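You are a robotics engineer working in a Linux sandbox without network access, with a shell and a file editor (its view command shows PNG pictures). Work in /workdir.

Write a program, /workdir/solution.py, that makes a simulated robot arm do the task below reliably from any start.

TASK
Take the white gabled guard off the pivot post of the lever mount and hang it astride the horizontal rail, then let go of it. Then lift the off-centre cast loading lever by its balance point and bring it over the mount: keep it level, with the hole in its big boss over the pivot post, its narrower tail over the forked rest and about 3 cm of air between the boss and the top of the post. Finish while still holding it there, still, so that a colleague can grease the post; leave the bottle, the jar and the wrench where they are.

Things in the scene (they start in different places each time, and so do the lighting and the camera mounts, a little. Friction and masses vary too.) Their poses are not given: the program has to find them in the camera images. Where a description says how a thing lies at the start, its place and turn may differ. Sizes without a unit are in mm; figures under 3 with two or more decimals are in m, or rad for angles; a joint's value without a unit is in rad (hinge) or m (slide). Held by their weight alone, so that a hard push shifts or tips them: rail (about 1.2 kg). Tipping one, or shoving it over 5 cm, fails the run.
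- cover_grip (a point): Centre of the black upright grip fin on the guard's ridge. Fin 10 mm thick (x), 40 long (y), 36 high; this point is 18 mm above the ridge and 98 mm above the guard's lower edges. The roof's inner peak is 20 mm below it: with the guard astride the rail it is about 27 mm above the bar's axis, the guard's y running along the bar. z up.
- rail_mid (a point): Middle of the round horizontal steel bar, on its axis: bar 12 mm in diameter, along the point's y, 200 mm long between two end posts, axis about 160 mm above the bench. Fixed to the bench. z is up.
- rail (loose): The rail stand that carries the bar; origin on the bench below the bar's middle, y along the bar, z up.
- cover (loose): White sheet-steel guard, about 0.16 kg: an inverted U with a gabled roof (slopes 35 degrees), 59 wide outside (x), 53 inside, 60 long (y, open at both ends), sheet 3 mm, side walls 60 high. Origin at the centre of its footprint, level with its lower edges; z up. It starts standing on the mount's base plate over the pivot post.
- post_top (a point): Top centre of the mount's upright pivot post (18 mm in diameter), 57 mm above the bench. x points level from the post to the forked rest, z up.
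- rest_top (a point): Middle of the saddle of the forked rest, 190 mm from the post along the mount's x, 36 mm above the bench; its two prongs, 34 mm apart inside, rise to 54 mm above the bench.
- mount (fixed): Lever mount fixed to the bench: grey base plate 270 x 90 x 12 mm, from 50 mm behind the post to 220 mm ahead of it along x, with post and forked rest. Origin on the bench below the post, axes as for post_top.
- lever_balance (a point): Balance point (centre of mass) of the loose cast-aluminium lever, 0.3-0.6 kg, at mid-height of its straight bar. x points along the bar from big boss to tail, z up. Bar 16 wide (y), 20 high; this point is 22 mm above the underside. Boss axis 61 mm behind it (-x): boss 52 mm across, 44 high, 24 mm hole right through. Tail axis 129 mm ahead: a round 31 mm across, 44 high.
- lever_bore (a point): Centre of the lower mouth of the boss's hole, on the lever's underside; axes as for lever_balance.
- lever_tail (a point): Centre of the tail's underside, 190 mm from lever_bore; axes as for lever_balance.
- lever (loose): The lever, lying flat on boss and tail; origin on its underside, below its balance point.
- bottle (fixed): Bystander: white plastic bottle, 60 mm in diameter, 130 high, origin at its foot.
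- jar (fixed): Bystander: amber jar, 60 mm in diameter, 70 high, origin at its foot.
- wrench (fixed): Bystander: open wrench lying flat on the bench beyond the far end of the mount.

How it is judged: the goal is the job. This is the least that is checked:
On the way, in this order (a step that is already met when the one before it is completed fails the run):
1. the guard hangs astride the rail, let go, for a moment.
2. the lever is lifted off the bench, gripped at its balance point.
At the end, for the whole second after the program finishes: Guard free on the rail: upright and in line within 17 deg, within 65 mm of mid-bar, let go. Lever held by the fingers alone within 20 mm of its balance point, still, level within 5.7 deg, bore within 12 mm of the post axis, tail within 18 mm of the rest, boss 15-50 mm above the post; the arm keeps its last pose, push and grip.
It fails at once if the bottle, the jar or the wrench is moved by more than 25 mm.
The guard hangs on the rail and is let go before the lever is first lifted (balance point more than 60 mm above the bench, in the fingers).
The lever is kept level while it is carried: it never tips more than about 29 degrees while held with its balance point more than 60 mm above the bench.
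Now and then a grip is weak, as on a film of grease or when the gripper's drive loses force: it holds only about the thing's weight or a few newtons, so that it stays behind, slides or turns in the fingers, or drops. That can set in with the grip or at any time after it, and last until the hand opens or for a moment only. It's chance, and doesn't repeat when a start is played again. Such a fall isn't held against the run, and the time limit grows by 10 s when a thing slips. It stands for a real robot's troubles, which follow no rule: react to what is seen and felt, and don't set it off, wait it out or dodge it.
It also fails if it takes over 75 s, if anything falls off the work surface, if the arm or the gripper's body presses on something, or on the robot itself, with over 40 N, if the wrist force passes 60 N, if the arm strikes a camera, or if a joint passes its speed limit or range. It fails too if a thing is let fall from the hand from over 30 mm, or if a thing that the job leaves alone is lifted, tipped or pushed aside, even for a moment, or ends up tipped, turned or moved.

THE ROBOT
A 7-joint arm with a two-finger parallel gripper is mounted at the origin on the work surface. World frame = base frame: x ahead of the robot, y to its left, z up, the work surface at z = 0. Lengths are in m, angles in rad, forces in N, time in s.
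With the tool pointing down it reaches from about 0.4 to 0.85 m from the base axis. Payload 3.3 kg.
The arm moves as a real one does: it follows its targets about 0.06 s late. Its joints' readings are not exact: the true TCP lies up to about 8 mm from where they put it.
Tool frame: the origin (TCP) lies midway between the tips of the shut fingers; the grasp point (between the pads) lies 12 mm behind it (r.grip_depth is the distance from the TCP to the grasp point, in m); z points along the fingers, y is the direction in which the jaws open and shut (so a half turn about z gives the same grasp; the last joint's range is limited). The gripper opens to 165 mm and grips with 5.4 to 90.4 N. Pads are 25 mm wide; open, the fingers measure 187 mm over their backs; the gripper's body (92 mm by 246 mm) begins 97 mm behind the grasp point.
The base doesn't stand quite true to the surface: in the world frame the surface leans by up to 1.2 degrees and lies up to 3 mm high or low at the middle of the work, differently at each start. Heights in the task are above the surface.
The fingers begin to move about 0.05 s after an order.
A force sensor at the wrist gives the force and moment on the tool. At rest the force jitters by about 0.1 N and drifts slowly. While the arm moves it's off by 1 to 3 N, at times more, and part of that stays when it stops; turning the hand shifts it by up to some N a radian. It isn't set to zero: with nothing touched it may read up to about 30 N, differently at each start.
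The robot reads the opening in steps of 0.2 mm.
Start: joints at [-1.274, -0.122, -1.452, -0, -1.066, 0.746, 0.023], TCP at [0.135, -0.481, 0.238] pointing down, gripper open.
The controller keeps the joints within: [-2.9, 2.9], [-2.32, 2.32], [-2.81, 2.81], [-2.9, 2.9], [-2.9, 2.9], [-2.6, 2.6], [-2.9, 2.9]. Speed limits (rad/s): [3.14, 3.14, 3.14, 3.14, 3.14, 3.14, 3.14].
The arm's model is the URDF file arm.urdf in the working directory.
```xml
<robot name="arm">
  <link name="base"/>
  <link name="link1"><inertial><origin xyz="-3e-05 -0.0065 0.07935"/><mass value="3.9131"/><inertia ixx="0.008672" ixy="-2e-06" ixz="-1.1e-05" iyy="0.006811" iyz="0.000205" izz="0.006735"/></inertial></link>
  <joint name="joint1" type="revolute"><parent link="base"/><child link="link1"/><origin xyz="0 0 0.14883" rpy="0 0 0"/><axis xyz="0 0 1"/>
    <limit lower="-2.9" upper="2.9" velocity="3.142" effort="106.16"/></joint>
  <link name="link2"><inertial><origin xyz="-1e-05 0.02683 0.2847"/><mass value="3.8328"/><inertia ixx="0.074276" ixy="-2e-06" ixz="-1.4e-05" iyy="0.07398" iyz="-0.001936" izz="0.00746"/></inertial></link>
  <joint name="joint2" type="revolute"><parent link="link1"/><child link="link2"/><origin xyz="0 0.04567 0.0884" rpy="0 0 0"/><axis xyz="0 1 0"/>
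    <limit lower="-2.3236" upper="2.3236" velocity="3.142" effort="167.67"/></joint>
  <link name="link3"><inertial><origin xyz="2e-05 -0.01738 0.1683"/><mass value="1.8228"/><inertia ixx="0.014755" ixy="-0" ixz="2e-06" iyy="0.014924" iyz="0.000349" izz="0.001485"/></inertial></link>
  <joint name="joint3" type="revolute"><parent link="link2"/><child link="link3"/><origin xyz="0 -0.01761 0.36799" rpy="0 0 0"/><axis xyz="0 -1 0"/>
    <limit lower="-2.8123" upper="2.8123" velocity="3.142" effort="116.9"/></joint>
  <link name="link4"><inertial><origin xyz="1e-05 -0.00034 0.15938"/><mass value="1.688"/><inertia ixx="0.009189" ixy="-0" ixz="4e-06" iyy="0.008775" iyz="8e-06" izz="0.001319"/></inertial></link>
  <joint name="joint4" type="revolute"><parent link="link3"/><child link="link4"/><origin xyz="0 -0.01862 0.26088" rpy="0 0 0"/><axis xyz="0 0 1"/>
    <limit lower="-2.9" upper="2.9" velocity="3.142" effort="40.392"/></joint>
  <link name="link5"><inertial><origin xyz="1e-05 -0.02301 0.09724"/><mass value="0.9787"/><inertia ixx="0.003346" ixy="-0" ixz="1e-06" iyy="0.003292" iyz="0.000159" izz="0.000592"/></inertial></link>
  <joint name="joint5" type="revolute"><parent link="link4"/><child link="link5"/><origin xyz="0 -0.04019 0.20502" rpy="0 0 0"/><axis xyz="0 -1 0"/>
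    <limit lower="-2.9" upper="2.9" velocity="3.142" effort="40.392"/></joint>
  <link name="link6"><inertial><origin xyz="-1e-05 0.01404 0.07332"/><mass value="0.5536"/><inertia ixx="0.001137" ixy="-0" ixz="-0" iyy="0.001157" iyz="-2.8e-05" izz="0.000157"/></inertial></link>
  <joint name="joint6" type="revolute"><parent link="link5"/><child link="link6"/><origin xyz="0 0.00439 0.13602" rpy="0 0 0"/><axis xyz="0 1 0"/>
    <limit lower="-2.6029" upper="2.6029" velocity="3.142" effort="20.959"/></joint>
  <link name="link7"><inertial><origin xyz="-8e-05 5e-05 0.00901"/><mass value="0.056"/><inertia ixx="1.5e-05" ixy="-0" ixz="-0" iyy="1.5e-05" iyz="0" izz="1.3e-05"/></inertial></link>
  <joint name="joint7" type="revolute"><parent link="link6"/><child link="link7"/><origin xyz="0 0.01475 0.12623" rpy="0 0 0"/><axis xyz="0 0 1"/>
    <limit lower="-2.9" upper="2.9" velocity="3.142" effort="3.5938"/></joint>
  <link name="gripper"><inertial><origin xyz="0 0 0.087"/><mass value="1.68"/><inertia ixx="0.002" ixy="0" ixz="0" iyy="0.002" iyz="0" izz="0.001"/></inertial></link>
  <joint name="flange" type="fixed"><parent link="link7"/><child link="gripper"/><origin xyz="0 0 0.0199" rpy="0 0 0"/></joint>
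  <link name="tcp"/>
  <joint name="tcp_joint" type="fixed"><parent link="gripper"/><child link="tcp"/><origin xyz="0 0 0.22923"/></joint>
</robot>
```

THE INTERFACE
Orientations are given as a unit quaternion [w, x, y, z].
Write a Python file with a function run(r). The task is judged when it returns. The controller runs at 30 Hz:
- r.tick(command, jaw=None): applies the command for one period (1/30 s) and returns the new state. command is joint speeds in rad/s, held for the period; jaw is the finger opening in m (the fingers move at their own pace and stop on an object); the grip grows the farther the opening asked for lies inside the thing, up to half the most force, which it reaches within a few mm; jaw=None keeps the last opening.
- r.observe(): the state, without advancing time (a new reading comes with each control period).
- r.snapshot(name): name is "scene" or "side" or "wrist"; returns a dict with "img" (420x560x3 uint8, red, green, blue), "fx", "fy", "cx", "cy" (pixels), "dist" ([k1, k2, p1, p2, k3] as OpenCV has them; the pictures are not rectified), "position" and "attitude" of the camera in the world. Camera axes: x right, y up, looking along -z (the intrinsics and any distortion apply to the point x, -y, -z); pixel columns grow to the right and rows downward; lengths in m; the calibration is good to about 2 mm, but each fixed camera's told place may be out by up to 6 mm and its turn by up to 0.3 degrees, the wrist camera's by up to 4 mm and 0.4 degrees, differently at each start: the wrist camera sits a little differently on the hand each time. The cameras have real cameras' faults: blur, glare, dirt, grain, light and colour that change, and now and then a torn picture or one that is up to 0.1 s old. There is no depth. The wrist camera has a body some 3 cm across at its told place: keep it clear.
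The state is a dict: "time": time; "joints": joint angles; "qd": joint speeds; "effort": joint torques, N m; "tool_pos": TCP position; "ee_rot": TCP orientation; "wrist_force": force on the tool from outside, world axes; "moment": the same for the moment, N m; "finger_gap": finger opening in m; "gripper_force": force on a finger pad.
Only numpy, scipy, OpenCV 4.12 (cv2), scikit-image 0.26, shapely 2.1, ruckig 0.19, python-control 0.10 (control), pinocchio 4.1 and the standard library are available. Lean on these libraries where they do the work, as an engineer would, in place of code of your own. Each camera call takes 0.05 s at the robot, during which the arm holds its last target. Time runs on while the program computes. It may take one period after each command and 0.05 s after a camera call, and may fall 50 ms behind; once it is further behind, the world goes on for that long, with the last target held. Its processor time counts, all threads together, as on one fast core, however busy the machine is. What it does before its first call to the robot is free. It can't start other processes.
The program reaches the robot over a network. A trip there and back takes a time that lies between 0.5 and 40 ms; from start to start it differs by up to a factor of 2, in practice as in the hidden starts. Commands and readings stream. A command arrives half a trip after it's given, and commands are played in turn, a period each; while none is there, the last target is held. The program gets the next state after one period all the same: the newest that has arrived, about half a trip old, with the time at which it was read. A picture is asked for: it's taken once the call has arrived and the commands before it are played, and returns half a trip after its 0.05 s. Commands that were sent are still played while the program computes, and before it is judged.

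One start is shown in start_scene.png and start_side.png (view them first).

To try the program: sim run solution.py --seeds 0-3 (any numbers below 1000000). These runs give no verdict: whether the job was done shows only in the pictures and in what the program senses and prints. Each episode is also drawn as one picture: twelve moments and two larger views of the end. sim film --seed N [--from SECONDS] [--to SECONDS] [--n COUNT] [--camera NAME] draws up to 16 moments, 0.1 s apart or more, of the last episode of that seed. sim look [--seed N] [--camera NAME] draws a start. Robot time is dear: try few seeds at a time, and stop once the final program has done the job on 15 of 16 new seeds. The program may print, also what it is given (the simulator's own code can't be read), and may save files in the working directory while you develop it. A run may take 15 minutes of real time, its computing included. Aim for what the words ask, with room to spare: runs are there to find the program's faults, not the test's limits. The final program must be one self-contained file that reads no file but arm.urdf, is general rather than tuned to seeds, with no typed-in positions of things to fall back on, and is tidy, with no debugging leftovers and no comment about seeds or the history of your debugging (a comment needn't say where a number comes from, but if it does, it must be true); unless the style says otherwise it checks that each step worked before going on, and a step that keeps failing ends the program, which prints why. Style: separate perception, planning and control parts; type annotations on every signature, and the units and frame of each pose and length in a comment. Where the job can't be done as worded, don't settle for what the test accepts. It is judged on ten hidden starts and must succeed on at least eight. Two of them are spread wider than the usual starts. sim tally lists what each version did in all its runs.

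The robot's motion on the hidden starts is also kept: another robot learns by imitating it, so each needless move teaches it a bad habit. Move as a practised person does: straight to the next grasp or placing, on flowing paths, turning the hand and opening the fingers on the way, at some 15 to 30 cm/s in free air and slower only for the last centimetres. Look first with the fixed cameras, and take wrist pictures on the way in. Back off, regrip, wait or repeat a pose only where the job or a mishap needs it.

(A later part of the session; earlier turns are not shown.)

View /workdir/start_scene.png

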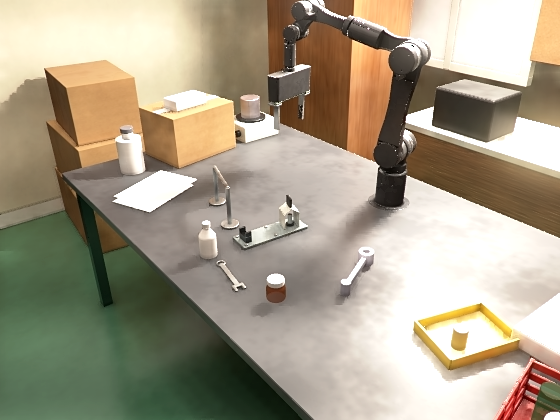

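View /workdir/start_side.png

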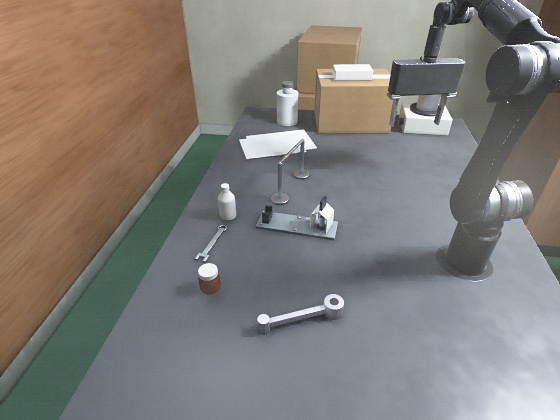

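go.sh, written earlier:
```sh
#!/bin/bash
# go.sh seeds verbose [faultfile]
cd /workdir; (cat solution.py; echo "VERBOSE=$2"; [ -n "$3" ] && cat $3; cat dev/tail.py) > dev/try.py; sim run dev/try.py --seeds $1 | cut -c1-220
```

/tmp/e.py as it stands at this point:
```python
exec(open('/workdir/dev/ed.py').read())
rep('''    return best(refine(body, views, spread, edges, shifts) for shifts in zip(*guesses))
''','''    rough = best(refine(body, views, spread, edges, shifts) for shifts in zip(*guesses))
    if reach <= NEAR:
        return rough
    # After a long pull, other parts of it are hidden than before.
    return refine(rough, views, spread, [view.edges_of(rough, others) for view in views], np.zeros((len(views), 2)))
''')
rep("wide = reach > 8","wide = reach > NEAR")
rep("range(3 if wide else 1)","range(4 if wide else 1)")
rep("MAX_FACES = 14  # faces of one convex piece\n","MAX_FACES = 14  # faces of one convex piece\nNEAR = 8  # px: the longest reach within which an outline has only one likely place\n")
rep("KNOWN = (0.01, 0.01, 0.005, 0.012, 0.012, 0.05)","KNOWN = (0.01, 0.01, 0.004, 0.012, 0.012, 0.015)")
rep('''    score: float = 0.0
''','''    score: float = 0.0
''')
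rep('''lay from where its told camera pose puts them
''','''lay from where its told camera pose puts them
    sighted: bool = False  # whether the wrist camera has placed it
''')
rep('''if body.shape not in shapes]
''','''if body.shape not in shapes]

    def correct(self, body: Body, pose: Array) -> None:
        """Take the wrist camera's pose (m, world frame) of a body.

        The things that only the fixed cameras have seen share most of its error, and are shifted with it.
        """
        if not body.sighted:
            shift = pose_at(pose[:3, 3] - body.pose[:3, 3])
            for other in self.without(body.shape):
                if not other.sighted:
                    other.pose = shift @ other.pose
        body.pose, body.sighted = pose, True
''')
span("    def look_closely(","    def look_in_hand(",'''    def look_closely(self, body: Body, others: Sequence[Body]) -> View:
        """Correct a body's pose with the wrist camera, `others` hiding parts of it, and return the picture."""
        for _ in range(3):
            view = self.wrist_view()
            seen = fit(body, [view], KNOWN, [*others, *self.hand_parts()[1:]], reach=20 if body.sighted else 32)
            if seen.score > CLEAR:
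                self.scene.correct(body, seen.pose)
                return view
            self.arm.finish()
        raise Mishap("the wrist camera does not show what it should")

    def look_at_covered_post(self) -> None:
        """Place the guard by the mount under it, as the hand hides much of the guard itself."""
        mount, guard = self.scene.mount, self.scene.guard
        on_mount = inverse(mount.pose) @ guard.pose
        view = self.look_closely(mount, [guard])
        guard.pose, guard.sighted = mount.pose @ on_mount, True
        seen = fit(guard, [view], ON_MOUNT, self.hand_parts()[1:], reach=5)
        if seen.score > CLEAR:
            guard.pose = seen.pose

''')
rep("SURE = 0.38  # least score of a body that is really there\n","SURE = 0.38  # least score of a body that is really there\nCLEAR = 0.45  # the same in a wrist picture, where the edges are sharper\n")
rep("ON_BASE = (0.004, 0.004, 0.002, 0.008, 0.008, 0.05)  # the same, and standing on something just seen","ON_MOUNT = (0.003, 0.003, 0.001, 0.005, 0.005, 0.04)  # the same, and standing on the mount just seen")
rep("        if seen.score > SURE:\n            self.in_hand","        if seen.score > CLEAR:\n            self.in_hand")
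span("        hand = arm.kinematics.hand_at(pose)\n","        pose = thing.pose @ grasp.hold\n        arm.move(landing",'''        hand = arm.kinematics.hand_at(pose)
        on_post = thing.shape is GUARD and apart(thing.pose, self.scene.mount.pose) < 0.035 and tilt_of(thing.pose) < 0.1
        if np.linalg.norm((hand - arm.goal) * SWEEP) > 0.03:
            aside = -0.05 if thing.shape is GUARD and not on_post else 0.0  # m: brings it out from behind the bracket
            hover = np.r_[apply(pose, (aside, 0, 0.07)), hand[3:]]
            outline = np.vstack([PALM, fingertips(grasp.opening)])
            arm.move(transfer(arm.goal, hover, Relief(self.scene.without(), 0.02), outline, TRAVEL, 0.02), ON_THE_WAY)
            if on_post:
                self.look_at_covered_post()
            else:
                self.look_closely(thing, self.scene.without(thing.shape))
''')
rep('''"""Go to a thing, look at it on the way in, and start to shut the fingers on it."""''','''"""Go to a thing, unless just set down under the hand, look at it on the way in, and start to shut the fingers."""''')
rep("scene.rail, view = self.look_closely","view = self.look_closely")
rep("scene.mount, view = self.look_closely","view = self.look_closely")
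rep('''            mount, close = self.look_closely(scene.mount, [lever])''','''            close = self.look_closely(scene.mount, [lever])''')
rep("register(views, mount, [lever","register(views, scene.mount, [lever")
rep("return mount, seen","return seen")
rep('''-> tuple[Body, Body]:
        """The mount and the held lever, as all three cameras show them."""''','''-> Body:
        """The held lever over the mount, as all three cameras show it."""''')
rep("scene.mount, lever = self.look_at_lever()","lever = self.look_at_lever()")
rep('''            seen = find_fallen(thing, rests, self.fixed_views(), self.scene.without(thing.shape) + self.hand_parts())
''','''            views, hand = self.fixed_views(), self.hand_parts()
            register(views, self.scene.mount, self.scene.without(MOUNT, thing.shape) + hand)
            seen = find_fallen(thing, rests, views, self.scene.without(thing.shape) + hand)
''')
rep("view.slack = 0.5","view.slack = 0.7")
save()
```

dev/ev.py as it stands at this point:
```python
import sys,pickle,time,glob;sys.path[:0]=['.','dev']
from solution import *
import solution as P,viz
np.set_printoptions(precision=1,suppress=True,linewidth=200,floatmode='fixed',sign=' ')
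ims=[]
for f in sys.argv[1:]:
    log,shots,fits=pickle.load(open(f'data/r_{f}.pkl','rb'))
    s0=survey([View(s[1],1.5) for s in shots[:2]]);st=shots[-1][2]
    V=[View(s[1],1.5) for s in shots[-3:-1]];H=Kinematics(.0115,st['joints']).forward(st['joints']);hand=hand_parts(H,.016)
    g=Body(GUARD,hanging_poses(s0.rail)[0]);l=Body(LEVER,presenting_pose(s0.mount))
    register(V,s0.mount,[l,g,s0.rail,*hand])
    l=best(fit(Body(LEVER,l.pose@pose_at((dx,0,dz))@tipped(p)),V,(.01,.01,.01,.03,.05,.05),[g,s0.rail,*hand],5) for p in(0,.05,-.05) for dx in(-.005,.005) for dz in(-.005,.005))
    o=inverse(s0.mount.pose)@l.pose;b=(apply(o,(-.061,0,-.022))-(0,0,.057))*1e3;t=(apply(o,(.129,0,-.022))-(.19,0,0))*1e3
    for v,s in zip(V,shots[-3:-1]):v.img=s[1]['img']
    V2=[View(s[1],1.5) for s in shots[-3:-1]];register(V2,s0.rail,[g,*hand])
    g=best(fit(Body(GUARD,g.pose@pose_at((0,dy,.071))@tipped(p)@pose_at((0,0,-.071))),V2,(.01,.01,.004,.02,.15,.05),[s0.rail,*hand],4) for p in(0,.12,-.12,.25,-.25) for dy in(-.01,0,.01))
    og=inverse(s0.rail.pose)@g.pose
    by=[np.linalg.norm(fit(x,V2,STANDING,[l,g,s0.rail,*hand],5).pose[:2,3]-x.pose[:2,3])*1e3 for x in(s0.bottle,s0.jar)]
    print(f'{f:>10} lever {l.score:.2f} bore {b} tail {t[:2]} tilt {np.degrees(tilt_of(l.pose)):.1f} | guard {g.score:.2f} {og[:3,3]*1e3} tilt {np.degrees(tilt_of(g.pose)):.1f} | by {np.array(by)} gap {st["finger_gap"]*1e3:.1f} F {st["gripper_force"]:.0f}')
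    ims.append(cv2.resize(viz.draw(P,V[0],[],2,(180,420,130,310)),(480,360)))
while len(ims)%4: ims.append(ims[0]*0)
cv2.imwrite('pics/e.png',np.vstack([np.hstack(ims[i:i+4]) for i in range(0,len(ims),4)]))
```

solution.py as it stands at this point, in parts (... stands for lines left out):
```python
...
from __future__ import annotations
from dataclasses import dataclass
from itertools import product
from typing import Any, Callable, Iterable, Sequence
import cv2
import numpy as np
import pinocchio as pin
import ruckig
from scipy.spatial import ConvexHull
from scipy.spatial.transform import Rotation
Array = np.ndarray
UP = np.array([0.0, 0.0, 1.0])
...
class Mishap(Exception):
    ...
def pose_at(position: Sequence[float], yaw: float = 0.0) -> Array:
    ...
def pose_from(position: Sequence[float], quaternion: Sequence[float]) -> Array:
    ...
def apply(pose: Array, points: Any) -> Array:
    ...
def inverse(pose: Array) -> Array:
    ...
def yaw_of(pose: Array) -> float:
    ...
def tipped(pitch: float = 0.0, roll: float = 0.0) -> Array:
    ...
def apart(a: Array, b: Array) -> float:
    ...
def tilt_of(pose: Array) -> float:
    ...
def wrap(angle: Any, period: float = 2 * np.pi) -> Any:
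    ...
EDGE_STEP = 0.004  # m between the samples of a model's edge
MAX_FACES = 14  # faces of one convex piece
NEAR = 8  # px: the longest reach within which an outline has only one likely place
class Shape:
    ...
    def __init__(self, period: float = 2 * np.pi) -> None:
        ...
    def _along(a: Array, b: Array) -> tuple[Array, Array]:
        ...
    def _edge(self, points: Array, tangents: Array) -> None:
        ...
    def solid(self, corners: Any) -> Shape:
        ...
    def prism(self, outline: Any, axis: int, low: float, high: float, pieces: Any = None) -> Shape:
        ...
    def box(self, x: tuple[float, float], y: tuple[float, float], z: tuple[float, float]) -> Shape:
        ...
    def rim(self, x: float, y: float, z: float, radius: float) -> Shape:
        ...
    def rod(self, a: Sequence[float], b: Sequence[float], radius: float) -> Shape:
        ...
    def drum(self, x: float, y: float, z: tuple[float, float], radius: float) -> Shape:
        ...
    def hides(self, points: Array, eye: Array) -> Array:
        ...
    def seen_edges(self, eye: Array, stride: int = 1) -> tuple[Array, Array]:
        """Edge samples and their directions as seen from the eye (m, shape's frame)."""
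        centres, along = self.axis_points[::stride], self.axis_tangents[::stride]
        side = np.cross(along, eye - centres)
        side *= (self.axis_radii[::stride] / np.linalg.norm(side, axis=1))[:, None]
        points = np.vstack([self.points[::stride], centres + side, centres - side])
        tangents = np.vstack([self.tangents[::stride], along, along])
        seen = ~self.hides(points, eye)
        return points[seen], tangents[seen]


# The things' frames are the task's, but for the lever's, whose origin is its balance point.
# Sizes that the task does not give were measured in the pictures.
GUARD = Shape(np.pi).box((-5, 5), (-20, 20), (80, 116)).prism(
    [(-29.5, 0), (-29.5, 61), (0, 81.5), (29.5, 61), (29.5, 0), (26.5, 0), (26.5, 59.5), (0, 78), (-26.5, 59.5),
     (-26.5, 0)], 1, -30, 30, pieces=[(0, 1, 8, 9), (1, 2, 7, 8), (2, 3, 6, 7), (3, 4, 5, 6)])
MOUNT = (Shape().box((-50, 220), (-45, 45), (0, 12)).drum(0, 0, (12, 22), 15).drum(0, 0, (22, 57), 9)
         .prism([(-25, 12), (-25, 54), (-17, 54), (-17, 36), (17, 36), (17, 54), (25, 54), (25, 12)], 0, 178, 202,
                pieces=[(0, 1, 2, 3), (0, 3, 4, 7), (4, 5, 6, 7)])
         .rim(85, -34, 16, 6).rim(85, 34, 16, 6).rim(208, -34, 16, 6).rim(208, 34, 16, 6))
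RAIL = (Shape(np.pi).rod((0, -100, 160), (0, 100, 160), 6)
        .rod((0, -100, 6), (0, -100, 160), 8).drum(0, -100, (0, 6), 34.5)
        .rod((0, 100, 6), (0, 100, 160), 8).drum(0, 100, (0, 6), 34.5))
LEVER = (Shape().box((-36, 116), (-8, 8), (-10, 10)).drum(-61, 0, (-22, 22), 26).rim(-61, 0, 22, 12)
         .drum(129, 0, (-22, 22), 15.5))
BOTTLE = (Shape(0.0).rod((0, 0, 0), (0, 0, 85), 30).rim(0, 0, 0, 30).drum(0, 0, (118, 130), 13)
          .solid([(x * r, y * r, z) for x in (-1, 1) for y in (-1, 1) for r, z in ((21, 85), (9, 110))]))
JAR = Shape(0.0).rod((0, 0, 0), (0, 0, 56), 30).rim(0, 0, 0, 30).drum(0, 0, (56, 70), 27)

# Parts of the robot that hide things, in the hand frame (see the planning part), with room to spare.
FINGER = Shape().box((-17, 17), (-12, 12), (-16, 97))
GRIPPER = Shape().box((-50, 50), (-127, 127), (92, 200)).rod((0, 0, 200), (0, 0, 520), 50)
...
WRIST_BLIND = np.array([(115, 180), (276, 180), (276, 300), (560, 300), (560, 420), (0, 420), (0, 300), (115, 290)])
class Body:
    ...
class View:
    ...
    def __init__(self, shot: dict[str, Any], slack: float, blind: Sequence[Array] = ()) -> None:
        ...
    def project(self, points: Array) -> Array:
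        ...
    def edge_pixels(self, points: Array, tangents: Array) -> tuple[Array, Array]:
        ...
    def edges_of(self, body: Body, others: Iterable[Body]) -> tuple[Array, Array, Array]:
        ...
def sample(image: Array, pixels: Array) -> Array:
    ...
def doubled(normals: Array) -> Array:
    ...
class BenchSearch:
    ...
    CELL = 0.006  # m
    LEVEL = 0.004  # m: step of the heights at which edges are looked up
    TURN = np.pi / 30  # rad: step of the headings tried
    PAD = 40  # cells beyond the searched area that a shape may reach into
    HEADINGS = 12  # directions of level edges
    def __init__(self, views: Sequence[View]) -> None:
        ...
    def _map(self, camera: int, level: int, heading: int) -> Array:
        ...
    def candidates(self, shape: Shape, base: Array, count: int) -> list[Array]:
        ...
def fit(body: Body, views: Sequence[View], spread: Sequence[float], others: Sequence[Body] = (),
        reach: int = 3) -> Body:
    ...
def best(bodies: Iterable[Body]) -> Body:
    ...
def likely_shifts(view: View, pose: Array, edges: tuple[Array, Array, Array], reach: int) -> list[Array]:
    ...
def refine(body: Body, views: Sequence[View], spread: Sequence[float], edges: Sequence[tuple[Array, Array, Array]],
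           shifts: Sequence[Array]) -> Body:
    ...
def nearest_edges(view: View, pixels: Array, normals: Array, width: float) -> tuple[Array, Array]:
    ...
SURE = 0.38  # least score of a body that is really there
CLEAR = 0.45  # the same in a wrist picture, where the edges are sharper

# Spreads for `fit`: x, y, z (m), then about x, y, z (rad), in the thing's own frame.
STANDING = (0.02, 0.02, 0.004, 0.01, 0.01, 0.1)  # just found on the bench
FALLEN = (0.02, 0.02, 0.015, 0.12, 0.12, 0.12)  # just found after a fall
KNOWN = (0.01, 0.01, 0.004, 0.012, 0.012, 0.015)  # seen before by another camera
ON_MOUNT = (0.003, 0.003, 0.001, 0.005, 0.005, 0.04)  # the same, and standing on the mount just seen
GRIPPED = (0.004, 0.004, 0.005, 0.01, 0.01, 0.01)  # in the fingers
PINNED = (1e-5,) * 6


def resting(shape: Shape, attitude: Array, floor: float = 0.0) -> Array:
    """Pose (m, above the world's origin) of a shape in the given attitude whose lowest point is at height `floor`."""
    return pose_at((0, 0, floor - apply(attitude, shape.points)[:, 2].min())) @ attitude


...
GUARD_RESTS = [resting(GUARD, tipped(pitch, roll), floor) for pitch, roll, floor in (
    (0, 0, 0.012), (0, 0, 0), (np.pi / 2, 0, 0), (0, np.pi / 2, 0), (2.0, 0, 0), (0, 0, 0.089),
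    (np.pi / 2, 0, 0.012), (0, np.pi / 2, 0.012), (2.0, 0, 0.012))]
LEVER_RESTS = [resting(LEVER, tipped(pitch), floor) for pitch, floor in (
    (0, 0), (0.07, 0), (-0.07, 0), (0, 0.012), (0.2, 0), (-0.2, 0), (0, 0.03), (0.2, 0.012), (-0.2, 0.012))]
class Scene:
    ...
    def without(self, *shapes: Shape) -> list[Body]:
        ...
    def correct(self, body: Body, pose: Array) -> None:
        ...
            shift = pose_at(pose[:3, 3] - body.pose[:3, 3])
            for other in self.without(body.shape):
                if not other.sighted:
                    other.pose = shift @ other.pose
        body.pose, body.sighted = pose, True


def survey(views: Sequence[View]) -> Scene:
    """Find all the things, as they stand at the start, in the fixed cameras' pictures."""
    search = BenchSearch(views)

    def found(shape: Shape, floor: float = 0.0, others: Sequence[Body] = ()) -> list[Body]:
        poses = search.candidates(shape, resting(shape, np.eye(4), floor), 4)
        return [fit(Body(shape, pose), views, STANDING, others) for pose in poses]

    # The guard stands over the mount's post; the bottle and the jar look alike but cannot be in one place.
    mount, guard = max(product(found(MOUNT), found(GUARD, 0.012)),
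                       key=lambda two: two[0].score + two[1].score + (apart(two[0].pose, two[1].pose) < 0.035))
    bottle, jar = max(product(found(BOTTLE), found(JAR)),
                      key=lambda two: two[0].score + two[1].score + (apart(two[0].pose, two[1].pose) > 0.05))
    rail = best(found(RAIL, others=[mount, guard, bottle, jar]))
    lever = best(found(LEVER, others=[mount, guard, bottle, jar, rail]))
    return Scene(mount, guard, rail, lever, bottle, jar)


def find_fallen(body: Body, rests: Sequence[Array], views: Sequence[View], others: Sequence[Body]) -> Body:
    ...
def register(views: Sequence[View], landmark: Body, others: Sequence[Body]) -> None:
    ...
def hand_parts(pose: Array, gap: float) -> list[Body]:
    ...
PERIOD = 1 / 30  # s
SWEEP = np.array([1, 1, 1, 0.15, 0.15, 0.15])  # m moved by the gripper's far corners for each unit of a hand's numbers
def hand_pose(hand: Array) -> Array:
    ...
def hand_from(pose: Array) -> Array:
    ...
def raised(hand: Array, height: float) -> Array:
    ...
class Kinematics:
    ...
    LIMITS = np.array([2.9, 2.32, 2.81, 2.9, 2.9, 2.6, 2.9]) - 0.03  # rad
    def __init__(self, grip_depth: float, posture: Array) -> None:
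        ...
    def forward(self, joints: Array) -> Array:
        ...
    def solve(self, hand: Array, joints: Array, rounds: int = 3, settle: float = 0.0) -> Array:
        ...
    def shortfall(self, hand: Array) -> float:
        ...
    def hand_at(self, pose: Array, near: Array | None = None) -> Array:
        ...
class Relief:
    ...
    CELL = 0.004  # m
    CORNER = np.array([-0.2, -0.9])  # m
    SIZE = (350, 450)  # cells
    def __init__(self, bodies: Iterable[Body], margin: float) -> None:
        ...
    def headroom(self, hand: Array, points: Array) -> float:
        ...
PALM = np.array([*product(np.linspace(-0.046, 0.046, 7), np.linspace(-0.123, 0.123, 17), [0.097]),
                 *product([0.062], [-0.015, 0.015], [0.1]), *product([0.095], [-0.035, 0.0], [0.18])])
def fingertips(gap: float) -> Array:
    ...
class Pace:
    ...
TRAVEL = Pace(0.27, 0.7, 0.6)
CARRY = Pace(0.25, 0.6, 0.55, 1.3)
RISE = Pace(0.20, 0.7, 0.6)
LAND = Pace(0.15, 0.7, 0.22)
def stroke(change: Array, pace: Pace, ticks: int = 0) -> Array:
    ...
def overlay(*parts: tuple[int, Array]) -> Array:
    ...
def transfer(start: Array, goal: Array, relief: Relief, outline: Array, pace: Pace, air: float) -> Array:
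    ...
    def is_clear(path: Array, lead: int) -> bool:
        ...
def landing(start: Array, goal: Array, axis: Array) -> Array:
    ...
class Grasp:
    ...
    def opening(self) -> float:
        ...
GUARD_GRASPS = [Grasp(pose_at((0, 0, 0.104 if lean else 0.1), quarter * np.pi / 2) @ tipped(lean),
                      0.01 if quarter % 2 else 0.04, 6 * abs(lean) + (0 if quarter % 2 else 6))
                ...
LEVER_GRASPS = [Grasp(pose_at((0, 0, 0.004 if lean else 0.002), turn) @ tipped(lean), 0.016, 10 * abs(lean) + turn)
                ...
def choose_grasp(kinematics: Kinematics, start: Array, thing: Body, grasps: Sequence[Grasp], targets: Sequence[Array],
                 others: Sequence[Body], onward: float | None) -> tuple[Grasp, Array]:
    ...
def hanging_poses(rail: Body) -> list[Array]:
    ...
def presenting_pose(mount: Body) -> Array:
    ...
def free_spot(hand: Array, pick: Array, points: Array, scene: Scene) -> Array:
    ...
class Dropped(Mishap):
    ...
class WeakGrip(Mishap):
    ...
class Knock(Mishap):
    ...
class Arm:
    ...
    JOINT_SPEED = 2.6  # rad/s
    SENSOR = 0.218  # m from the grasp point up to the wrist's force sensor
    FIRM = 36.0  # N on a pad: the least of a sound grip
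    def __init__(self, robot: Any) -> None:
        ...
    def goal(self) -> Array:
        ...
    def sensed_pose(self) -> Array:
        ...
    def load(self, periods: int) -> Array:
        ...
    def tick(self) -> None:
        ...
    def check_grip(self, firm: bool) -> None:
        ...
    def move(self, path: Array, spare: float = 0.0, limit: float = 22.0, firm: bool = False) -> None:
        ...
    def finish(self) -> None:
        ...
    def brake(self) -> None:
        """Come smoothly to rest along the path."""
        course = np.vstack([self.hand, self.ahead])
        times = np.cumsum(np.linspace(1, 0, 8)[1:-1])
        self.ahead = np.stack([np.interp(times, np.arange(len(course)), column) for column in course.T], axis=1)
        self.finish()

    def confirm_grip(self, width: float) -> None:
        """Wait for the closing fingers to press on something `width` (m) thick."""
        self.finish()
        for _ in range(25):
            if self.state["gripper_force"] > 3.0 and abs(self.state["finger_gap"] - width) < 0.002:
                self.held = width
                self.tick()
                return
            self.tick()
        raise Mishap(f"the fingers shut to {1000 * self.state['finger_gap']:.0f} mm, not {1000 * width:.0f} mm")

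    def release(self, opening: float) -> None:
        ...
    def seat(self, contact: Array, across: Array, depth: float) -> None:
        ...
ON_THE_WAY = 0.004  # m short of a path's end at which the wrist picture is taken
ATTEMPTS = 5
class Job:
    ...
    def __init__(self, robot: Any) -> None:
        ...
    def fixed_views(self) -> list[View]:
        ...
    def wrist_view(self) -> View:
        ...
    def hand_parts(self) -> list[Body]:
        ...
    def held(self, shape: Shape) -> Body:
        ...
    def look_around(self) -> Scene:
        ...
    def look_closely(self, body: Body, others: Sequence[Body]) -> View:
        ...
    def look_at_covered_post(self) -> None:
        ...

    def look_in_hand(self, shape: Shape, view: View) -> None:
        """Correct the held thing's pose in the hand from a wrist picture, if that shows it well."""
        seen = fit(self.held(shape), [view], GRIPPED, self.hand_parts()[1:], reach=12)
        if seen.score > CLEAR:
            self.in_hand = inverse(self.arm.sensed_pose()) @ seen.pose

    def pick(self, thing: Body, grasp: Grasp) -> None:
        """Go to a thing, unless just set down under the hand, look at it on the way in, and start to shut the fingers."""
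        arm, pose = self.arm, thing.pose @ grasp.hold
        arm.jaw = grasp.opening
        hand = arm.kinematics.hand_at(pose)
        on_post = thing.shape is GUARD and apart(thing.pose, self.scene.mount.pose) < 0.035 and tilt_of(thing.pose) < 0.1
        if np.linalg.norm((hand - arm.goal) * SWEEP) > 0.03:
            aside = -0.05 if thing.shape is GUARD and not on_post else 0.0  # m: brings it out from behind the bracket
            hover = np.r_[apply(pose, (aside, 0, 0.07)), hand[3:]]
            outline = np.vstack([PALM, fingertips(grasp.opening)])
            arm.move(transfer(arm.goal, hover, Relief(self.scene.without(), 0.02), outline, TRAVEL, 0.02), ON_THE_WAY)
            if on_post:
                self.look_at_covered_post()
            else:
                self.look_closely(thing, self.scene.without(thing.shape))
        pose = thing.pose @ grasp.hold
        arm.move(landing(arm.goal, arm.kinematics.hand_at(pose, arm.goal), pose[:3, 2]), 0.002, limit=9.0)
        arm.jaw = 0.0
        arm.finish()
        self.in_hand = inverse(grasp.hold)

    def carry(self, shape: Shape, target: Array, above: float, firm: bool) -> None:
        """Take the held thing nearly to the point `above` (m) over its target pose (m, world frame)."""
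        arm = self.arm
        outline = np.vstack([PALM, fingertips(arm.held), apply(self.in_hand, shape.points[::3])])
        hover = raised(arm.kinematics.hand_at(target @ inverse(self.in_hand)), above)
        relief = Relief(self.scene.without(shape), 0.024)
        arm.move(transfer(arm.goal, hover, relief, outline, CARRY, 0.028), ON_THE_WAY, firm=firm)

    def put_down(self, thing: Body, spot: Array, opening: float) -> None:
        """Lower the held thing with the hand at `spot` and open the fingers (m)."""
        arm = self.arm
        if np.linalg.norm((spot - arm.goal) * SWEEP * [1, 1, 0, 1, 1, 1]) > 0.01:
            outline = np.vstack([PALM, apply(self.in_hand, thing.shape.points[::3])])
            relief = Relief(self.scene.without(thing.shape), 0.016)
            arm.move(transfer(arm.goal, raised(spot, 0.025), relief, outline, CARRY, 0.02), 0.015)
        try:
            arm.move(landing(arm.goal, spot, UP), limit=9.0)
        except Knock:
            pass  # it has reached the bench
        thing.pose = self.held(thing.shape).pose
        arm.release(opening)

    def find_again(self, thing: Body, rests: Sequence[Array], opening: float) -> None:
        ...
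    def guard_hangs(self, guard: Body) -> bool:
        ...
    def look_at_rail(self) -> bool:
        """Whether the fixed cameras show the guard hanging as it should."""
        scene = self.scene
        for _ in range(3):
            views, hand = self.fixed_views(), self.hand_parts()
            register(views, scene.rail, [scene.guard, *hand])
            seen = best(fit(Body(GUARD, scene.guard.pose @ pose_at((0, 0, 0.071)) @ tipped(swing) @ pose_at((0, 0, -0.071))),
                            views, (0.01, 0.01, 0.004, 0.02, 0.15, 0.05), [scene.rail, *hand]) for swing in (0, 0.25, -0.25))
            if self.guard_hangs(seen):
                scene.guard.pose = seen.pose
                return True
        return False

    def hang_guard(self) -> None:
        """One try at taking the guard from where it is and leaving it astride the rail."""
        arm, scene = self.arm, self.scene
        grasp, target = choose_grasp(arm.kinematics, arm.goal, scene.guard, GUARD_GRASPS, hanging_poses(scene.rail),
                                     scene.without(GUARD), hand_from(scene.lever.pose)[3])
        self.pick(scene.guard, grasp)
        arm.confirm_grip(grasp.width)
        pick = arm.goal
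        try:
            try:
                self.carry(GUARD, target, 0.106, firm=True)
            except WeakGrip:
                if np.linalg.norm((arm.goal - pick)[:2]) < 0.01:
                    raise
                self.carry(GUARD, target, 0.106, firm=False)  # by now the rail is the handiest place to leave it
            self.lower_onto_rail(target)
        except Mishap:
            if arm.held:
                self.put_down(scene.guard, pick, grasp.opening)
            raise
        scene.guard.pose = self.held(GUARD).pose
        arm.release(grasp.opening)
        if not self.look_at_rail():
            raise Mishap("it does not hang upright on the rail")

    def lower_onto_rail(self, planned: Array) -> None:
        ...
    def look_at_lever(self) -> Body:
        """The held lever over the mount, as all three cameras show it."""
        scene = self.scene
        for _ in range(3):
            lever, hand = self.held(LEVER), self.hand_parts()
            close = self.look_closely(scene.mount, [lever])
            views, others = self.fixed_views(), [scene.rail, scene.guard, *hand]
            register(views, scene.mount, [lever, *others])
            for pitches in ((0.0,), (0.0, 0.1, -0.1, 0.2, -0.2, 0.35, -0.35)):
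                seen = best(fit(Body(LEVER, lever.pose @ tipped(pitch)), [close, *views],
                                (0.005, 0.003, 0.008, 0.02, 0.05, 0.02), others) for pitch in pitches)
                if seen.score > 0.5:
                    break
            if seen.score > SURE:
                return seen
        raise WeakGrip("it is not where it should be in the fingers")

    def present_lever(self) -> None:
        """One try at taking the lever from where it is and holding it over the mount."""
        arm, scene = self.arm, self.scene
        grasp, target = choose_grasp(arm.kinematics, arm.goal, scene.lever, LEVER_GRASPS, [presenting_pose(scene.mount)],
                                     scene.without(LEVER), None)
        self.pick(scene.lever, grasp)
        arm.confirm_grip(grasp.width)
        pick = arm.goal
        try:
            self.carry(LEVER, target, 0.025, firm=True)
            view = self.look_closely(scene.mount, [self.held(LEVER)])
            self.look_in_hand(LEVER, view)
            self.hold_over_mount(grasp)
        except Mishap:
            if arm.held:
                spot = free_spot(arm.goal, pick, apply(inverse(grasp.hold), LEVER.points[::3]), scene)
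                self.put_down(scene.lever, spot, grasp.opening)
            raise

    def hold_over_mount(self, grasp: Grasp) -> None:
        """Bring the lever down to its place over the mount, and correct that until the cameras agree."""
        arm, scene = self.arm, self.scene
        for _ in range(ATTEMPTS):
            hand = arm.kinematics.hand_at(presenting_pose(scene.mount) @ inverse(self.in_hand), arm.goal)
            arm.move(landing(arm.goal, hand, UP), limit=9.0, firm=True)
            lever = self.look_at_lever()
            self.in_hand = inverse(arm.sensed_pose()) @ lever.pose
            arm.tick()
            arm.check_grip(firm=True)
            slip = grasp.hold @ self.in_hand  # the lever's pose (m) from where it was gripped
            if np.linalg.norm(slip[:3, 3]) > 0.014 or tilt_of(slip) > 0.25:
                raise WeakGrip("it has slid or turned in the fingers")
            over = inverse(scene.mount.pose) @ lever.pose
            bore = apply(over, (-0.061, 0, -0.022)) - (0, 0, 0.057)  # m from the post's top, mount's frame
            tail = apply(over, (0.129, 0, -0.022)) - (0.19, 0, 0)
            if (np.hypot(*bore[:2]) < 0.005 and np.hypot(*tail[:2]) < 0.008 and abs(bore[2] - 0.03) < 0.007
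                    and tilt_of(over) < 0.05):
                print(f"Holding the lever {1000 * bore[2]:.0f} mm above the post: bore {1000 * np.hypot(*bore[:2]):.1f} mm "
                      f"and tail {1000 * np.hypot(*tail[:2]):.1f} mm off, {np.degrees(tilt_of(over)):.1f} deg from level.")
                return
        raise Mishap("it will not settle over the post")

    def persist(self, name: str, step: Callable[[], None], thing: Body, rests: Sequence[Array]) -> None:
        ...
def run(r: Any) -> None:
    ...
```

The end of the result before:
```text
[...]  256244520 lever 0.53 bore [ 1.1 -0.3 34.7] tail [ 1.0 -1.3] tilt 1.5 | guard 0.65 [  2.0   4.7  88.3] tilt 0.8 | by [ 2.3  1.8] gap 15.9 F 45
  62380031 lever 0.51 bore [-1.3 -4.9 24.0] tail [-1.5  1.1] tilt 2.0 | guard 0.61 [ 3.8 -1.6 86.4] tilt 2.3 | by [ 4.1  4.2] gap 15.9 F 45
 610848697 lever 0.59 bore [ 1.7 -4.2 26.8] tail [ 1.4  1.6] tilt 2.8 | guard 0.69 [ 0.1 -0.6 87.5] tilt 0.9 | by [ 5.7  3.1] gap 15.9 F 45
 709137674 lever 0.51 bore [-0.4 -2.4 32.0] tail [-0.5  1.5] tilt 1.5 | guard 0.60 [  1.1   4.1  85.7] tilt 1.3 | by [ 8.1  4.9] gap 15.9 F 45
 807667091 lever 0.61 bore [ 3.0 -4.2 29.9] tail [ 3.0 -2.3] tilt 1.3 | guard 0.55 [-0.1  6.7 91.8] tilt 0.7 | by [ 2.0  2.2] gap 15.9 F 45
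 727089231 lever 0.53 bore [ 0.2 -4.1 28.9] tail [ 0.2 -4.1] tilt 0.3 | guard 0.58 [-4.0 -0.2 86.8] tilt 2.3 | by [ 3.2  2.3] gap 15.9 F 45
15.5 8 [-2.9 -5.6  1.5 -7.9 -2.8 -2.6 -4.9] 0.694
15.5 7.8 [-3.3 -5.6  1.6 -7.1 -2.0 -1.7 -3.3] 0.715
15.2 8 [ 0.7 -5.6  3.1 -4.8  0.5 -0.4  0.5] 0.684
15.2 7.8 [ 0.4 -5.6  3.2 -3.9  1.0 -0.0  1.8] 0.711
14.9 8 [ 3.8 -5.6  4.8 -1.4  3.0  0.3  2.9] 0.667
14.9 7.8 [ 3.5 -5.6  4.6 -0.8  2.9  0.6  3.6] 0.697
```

```bash
cd /workdir; cat > /tmp/e.py <<'E'
exec(open('/workdir/dev/ed.py').read())
rep("(-22, 22), 15.5))","(-22, 22), 15.2))  # the tail is faceted, and looks a little under its size")
span("    def correct(","\n\ndef survey",'''    def correct(self, body: Body, pose: Array) -> None:
        """Take the wrist camera's pose (m, world frame) of a body.

        The first such correction is mostly the error between the fixed cameras and the arm, so it shifts everything.
        """
        if not any(other.sighted for other in self.without()):
            shift = pose_at(pose[:3, 3] - body.pose[:3, 3])
            for other in self.without():
                other.pose = shift @ other.pose
        body.pose, body.sighted = pose, True
''')
rep("def wrap(",'''def levelled(pose: Array) -> Array:
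    """A pose (m, world frame) set upright if it leans by no more than the bench and the fit's noise can explain."""
    return pose_at(pose[:3, 3], yaw_of(pose)) if tilt_of(pose) < 0.045 else pose


def wrap(''')
rep("GRIPPED = (0.004, 0.004, 0.005, 0.01, 0.01, 0.01)  # in the fingers\n","GRIPPED = (0.004, 0.004, 0.004, 0.004, 0.004, 0.006)  # in the fingers\nSLIPPED = (0.005, 0.003, 0.008, 0.006, 0.04, 0.008)  # the lever in the fingers, where it may have slid or turned\nHANGING = (0.01, 0.01, 0.004, 0.02, 0.15, 0.05)  # the guard on the rail, where it may have swung\n")
rep("PINNED = (1e-5,) * 6\n","PINNED = (1e-5,) * 6  # taken as known\n")
span("    def pick(","    def carry(",'''    def pick(self, thing: Body, grasp: Grasp) -> None:
        """Go to a thing, look at it on the way in, and grip it."""
        arm, scene = self.arm, self.scene
        arm.jaw = grasp.opening
        pose = levelled(thing.pose) @ grasp.hold
        hand = arm.kinematics.hand_at(pose)
        on_post = thing is scene.guard and apart(thing.pose, scene.mount.pose) < 0.035 and tilt_of(thing.pose) < 0.1
        away = np.linalg.norm((hand - arm.goal) * SWEEP) > 0.03  # unless it has just been set down under the hand
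        if away:
            aside = -0.05 if thing is scene.guard and not on_post else 0.0  # m: brings it out from behind the bracket
            hover = np.r_[apply(pose, (aside, 0, 0.07)), hand[3:]]
            outline = np.vstack([PALM, fingertips(grasp.opening)])
            arm.move(transfer(arm.goal, hover, Relief(scene.without(), 0.02), outline, TRAVEL, 0.02), ON_THE_WAY)
        if away and on_post:
            self.look_at_covered_post()
        elif away or thing is scene.lever:
            self.look_closely(thing, scene.without(thing.shape))
        pose = levelled(thing.pose) @ grasp.hold
        arm.move(landing(arm.goal, arm.kinematics.hand_at(pose, arm.goal), pose[:3, 2]), 0.002, limit=9.0)
        arm.grip(grasp.width)
        self.in_hand = inverse(grasp.hold)

''')
s=s.replace("        arm.confirm_grip(grasp.width)\n","")
rep('''    def confirm_grip(self, width: float) -> None:
        """Wait for the closing fingers to press on something `width` (m) thick."""
        self.finish()
''','''    def grip(self, width: float) -> None:
        """Shut the fingers as the path ends, and wait until they press on something `width` (m) thick."""
        self.jaw = 0.0
        self.finish()
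''')
rep('''spot: Array, opening: float) -> None:
        """Lower the held thing with the hand at `spot` and open the fingers (m)."""''','''spot: Array, grasp: Grasp) -> None:
        """Lower the held thing until the hand is at `spot`, and let go."""''')
rep('''        thing.pose = self.held(thing.shape).pose
        arm.release(opening)
''','''        thing.pose = hand_pose(spot) @ inverse(grasp.hold)
        arm.release(grasp.opening)
''')
rep("pick, grasp.opening)","pick, grasp)");rep("spot, grasp.opening)","spot, grasp)")
span("            seen = best(fit(Body(GUARD, scene","            if self.guard_hangs",'''            bar = pose_at((0, 0, 0.071))  # the bar's axis in the hanging guard's frame (m)
            swung = (scene.guard.pose @ bar @ tipped(swing) @ inverse(bar) for swing in (0, 0.2, -0.2, 0.4, -0.4))
            seen = best(fit(Body(GUARD, pose), views, HANGING, [scene.rail, *hand]) for pose in swung)
''')
rep('''[close, *views],
                                (0.005, 0.003, 0.008, 0.02, 0.05, 0.02), others) for pitch in pitches)''','''[close, *views], SLIPPED, others)
                            for pitch in pitches)''')
rep("and tilt_of(over) < 0.05):","and tilt_of(lever.pose) < 0.05):")
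rep("np.degrees(tilt_of(over))","np.degrees(tilt_of(lever.pose))")
save()
t=open('dev/ev.py').read().replace("fit(x,V2,STANDING","fit(x,[View(s[1],1.5) for s in shots[-3:-1]],STANDING");open('dev/ev.py','w').write(t)
E
python3 /tmp/e.py; cat > dev/batch.sh <<'E'
#!/bin/bash
cd /workdir; dev/go.sh "$@" > /tmp/out.txt; cat /tmp/out.txt >> dev/all.txt; grep -v -e drawn /tmp/out.txt | sed 's/peaks.*limit)://' | grep -v printed:; python3 dev/ev.py $(grep -o 'r_[0-9]*' /tmp/out.txt | cut -c3-)
E
chmod +x dev/batch.sh; dev/batch.sh 20-27 0
```

```text
seed 20: ran (20.62 s, 0.86 s of it while the program computed)
   {'wrist_N': 6.28, 'joint_speed': 0.53}
    6.1 s, guard, try 1: the grip fell to 28 N
    Holding the lever 35 mm above the post: bore 4.2 mm and tail 5.5 mm off, 1.2 deg from level.
    data/r_947247571.pkl
seed 21: ran (19.92 s, 1.07 s of it while the program computed)
   {'wrist_N': 5.83, 'joint_speed': 0.34}
    Holding the lever 31 mm above the post: bore 0.6 mm and tail 0.8 mm off, 0.4 deg from level.
    data/r_136030122.pkl
seed 22: ran (19.82 s, 0.96 s of it while the program computed)
   {'wrist_N': 6.9, 'joint_speed': 0.48}
    5.6 s, guard, try 1: the grip fell to 22 N
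    Holding the lever 32 mm above the post: bore 0.7 mm and tail 0.5 mm off, 0.3 deg from level.
    data/r_741897315.pkl
seed 23: ran (23.15 s, 0.91 s of it while the program computed)
   {'wrist_N': 16.39, 'joint_speed': 0.51}
    17.9 s, lever, try 1: the grip fell to 35 N
    Holding the lever 37 mm above the post: bore 2.3 mm and tail 2.4 mm off, 0.0 deg from level.
    data/r_977892937.pkl
seed 24: ran (19.77 s, 0.8 s of it while the program computed)
   {'wrist_N': 8.68, 'joint_speed': 0.41}
    Holding the lever 37 mm above the post: bore 4.0 mm and tail 4.3 mm off, 0.1 deg from level.
    data/r_932442141.pkl
seed 25: ran (18.87 s, 0.86 s of it while the program computed)
   {'wrist_N': 6.44, 'joint_speed': 0.51}
    Holding the lever 29 mm above the post: bore 3.3 mm and tail 2.7 mm off, 1.6 deg from level.
    data/r_344756536.pkl
seed 26: ran (18.78 s, 0.76 s of it while the program computed)
   {'wrist_N': 6.35, 'joint_speed': 0.39}
    Holding the lever 35 mm above the post: bore 2.6 mm and tail 3.3 mm off, 0.3 deg from level.
    data/r_732332033.pkl
seed 27: ran (20.22 s, 0.81 s of it while the program computed)
   {'wrist_N': 5.41, 'joint_speed': 0.52}
    Holding the lever 32 mm above the post: bore 3.5 mm and tail 3.3 mm off, 1.8 deg from level.
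    data/r_608371409.pkl
8 run
 947247571 lever 0.67 bore [ 1.8 -7.9 32.7] tail [ 1.8 -4.6] tilt 1.6 | guard 0.72 [  1.3   5.1  87.5] tilt 0.3 | by [ 2.7  0.6] gap 15.9 F 45
 136030122 lever 0.50 bore [ 2.9 -0.8 33.7] tail [ 2.9 -1.8] tilt 1.6 | guard 0.50 [-5.5 -3.1 88.1] tilt 3.9 | by [ 1.2  2.0] gap 15.9 F 45
 741897315 lever 0.74 bore [ 0.8 -5.0 30.6] tail [ 0.8 -4.0] tilt 1.6 | guard 0.65 [-0.8 -3.5 86.2] tilt 0.2 | by [ 1.2  0.6] gap 15.9 F 45
 977892937 lever 0.65 bore [ 2.7 -4.6 35.2] tail [ 2.7 -4.4] tilt 1.0 | guard 0.62 [  0.3   0.4  86.1] tilt 0.4 | by [ 13.0   0.5] gap 15.9 F 45
 932442141 lever 0.67 bore [ 4.1 -8.3 35.4] tail [ 4.1 -5.4] tilt 1.1 | guard 0.61 [  0.9   6.1  87.0] tilt 0.3 | by [ 1.1  1.2] gap 15.9 F 45
 344756536 lever 0.57 bore [ 3.2 -6.9 27.0] tail [ 3.1 -5.2] tilt 1.8 | guard 0.62 [-1.8  2.5 86.7] tilt 2.5 | by [ 2.4  1.1] gap 15.9 F 45
 732332033 lever 0.50 bore [-0.4 -3.6 30.7] tail [-0.4 -1.0] tilt 0.1 | guard 0.57 [ 0.5 -2.2 85.6] tilt 0.3 | by [ 1.3  2.5] gap 15.9 F 45
 608371409 lever 0.66 bore [ 1.5 -6.5 31.9] tail [ 1.4 -2.8] tilt 2.4 | guard 0.56 [ 4.6 -1.3 89.6] tilt 0.6 | by [ 1.8  0.9] gap 15.9 F 45
```

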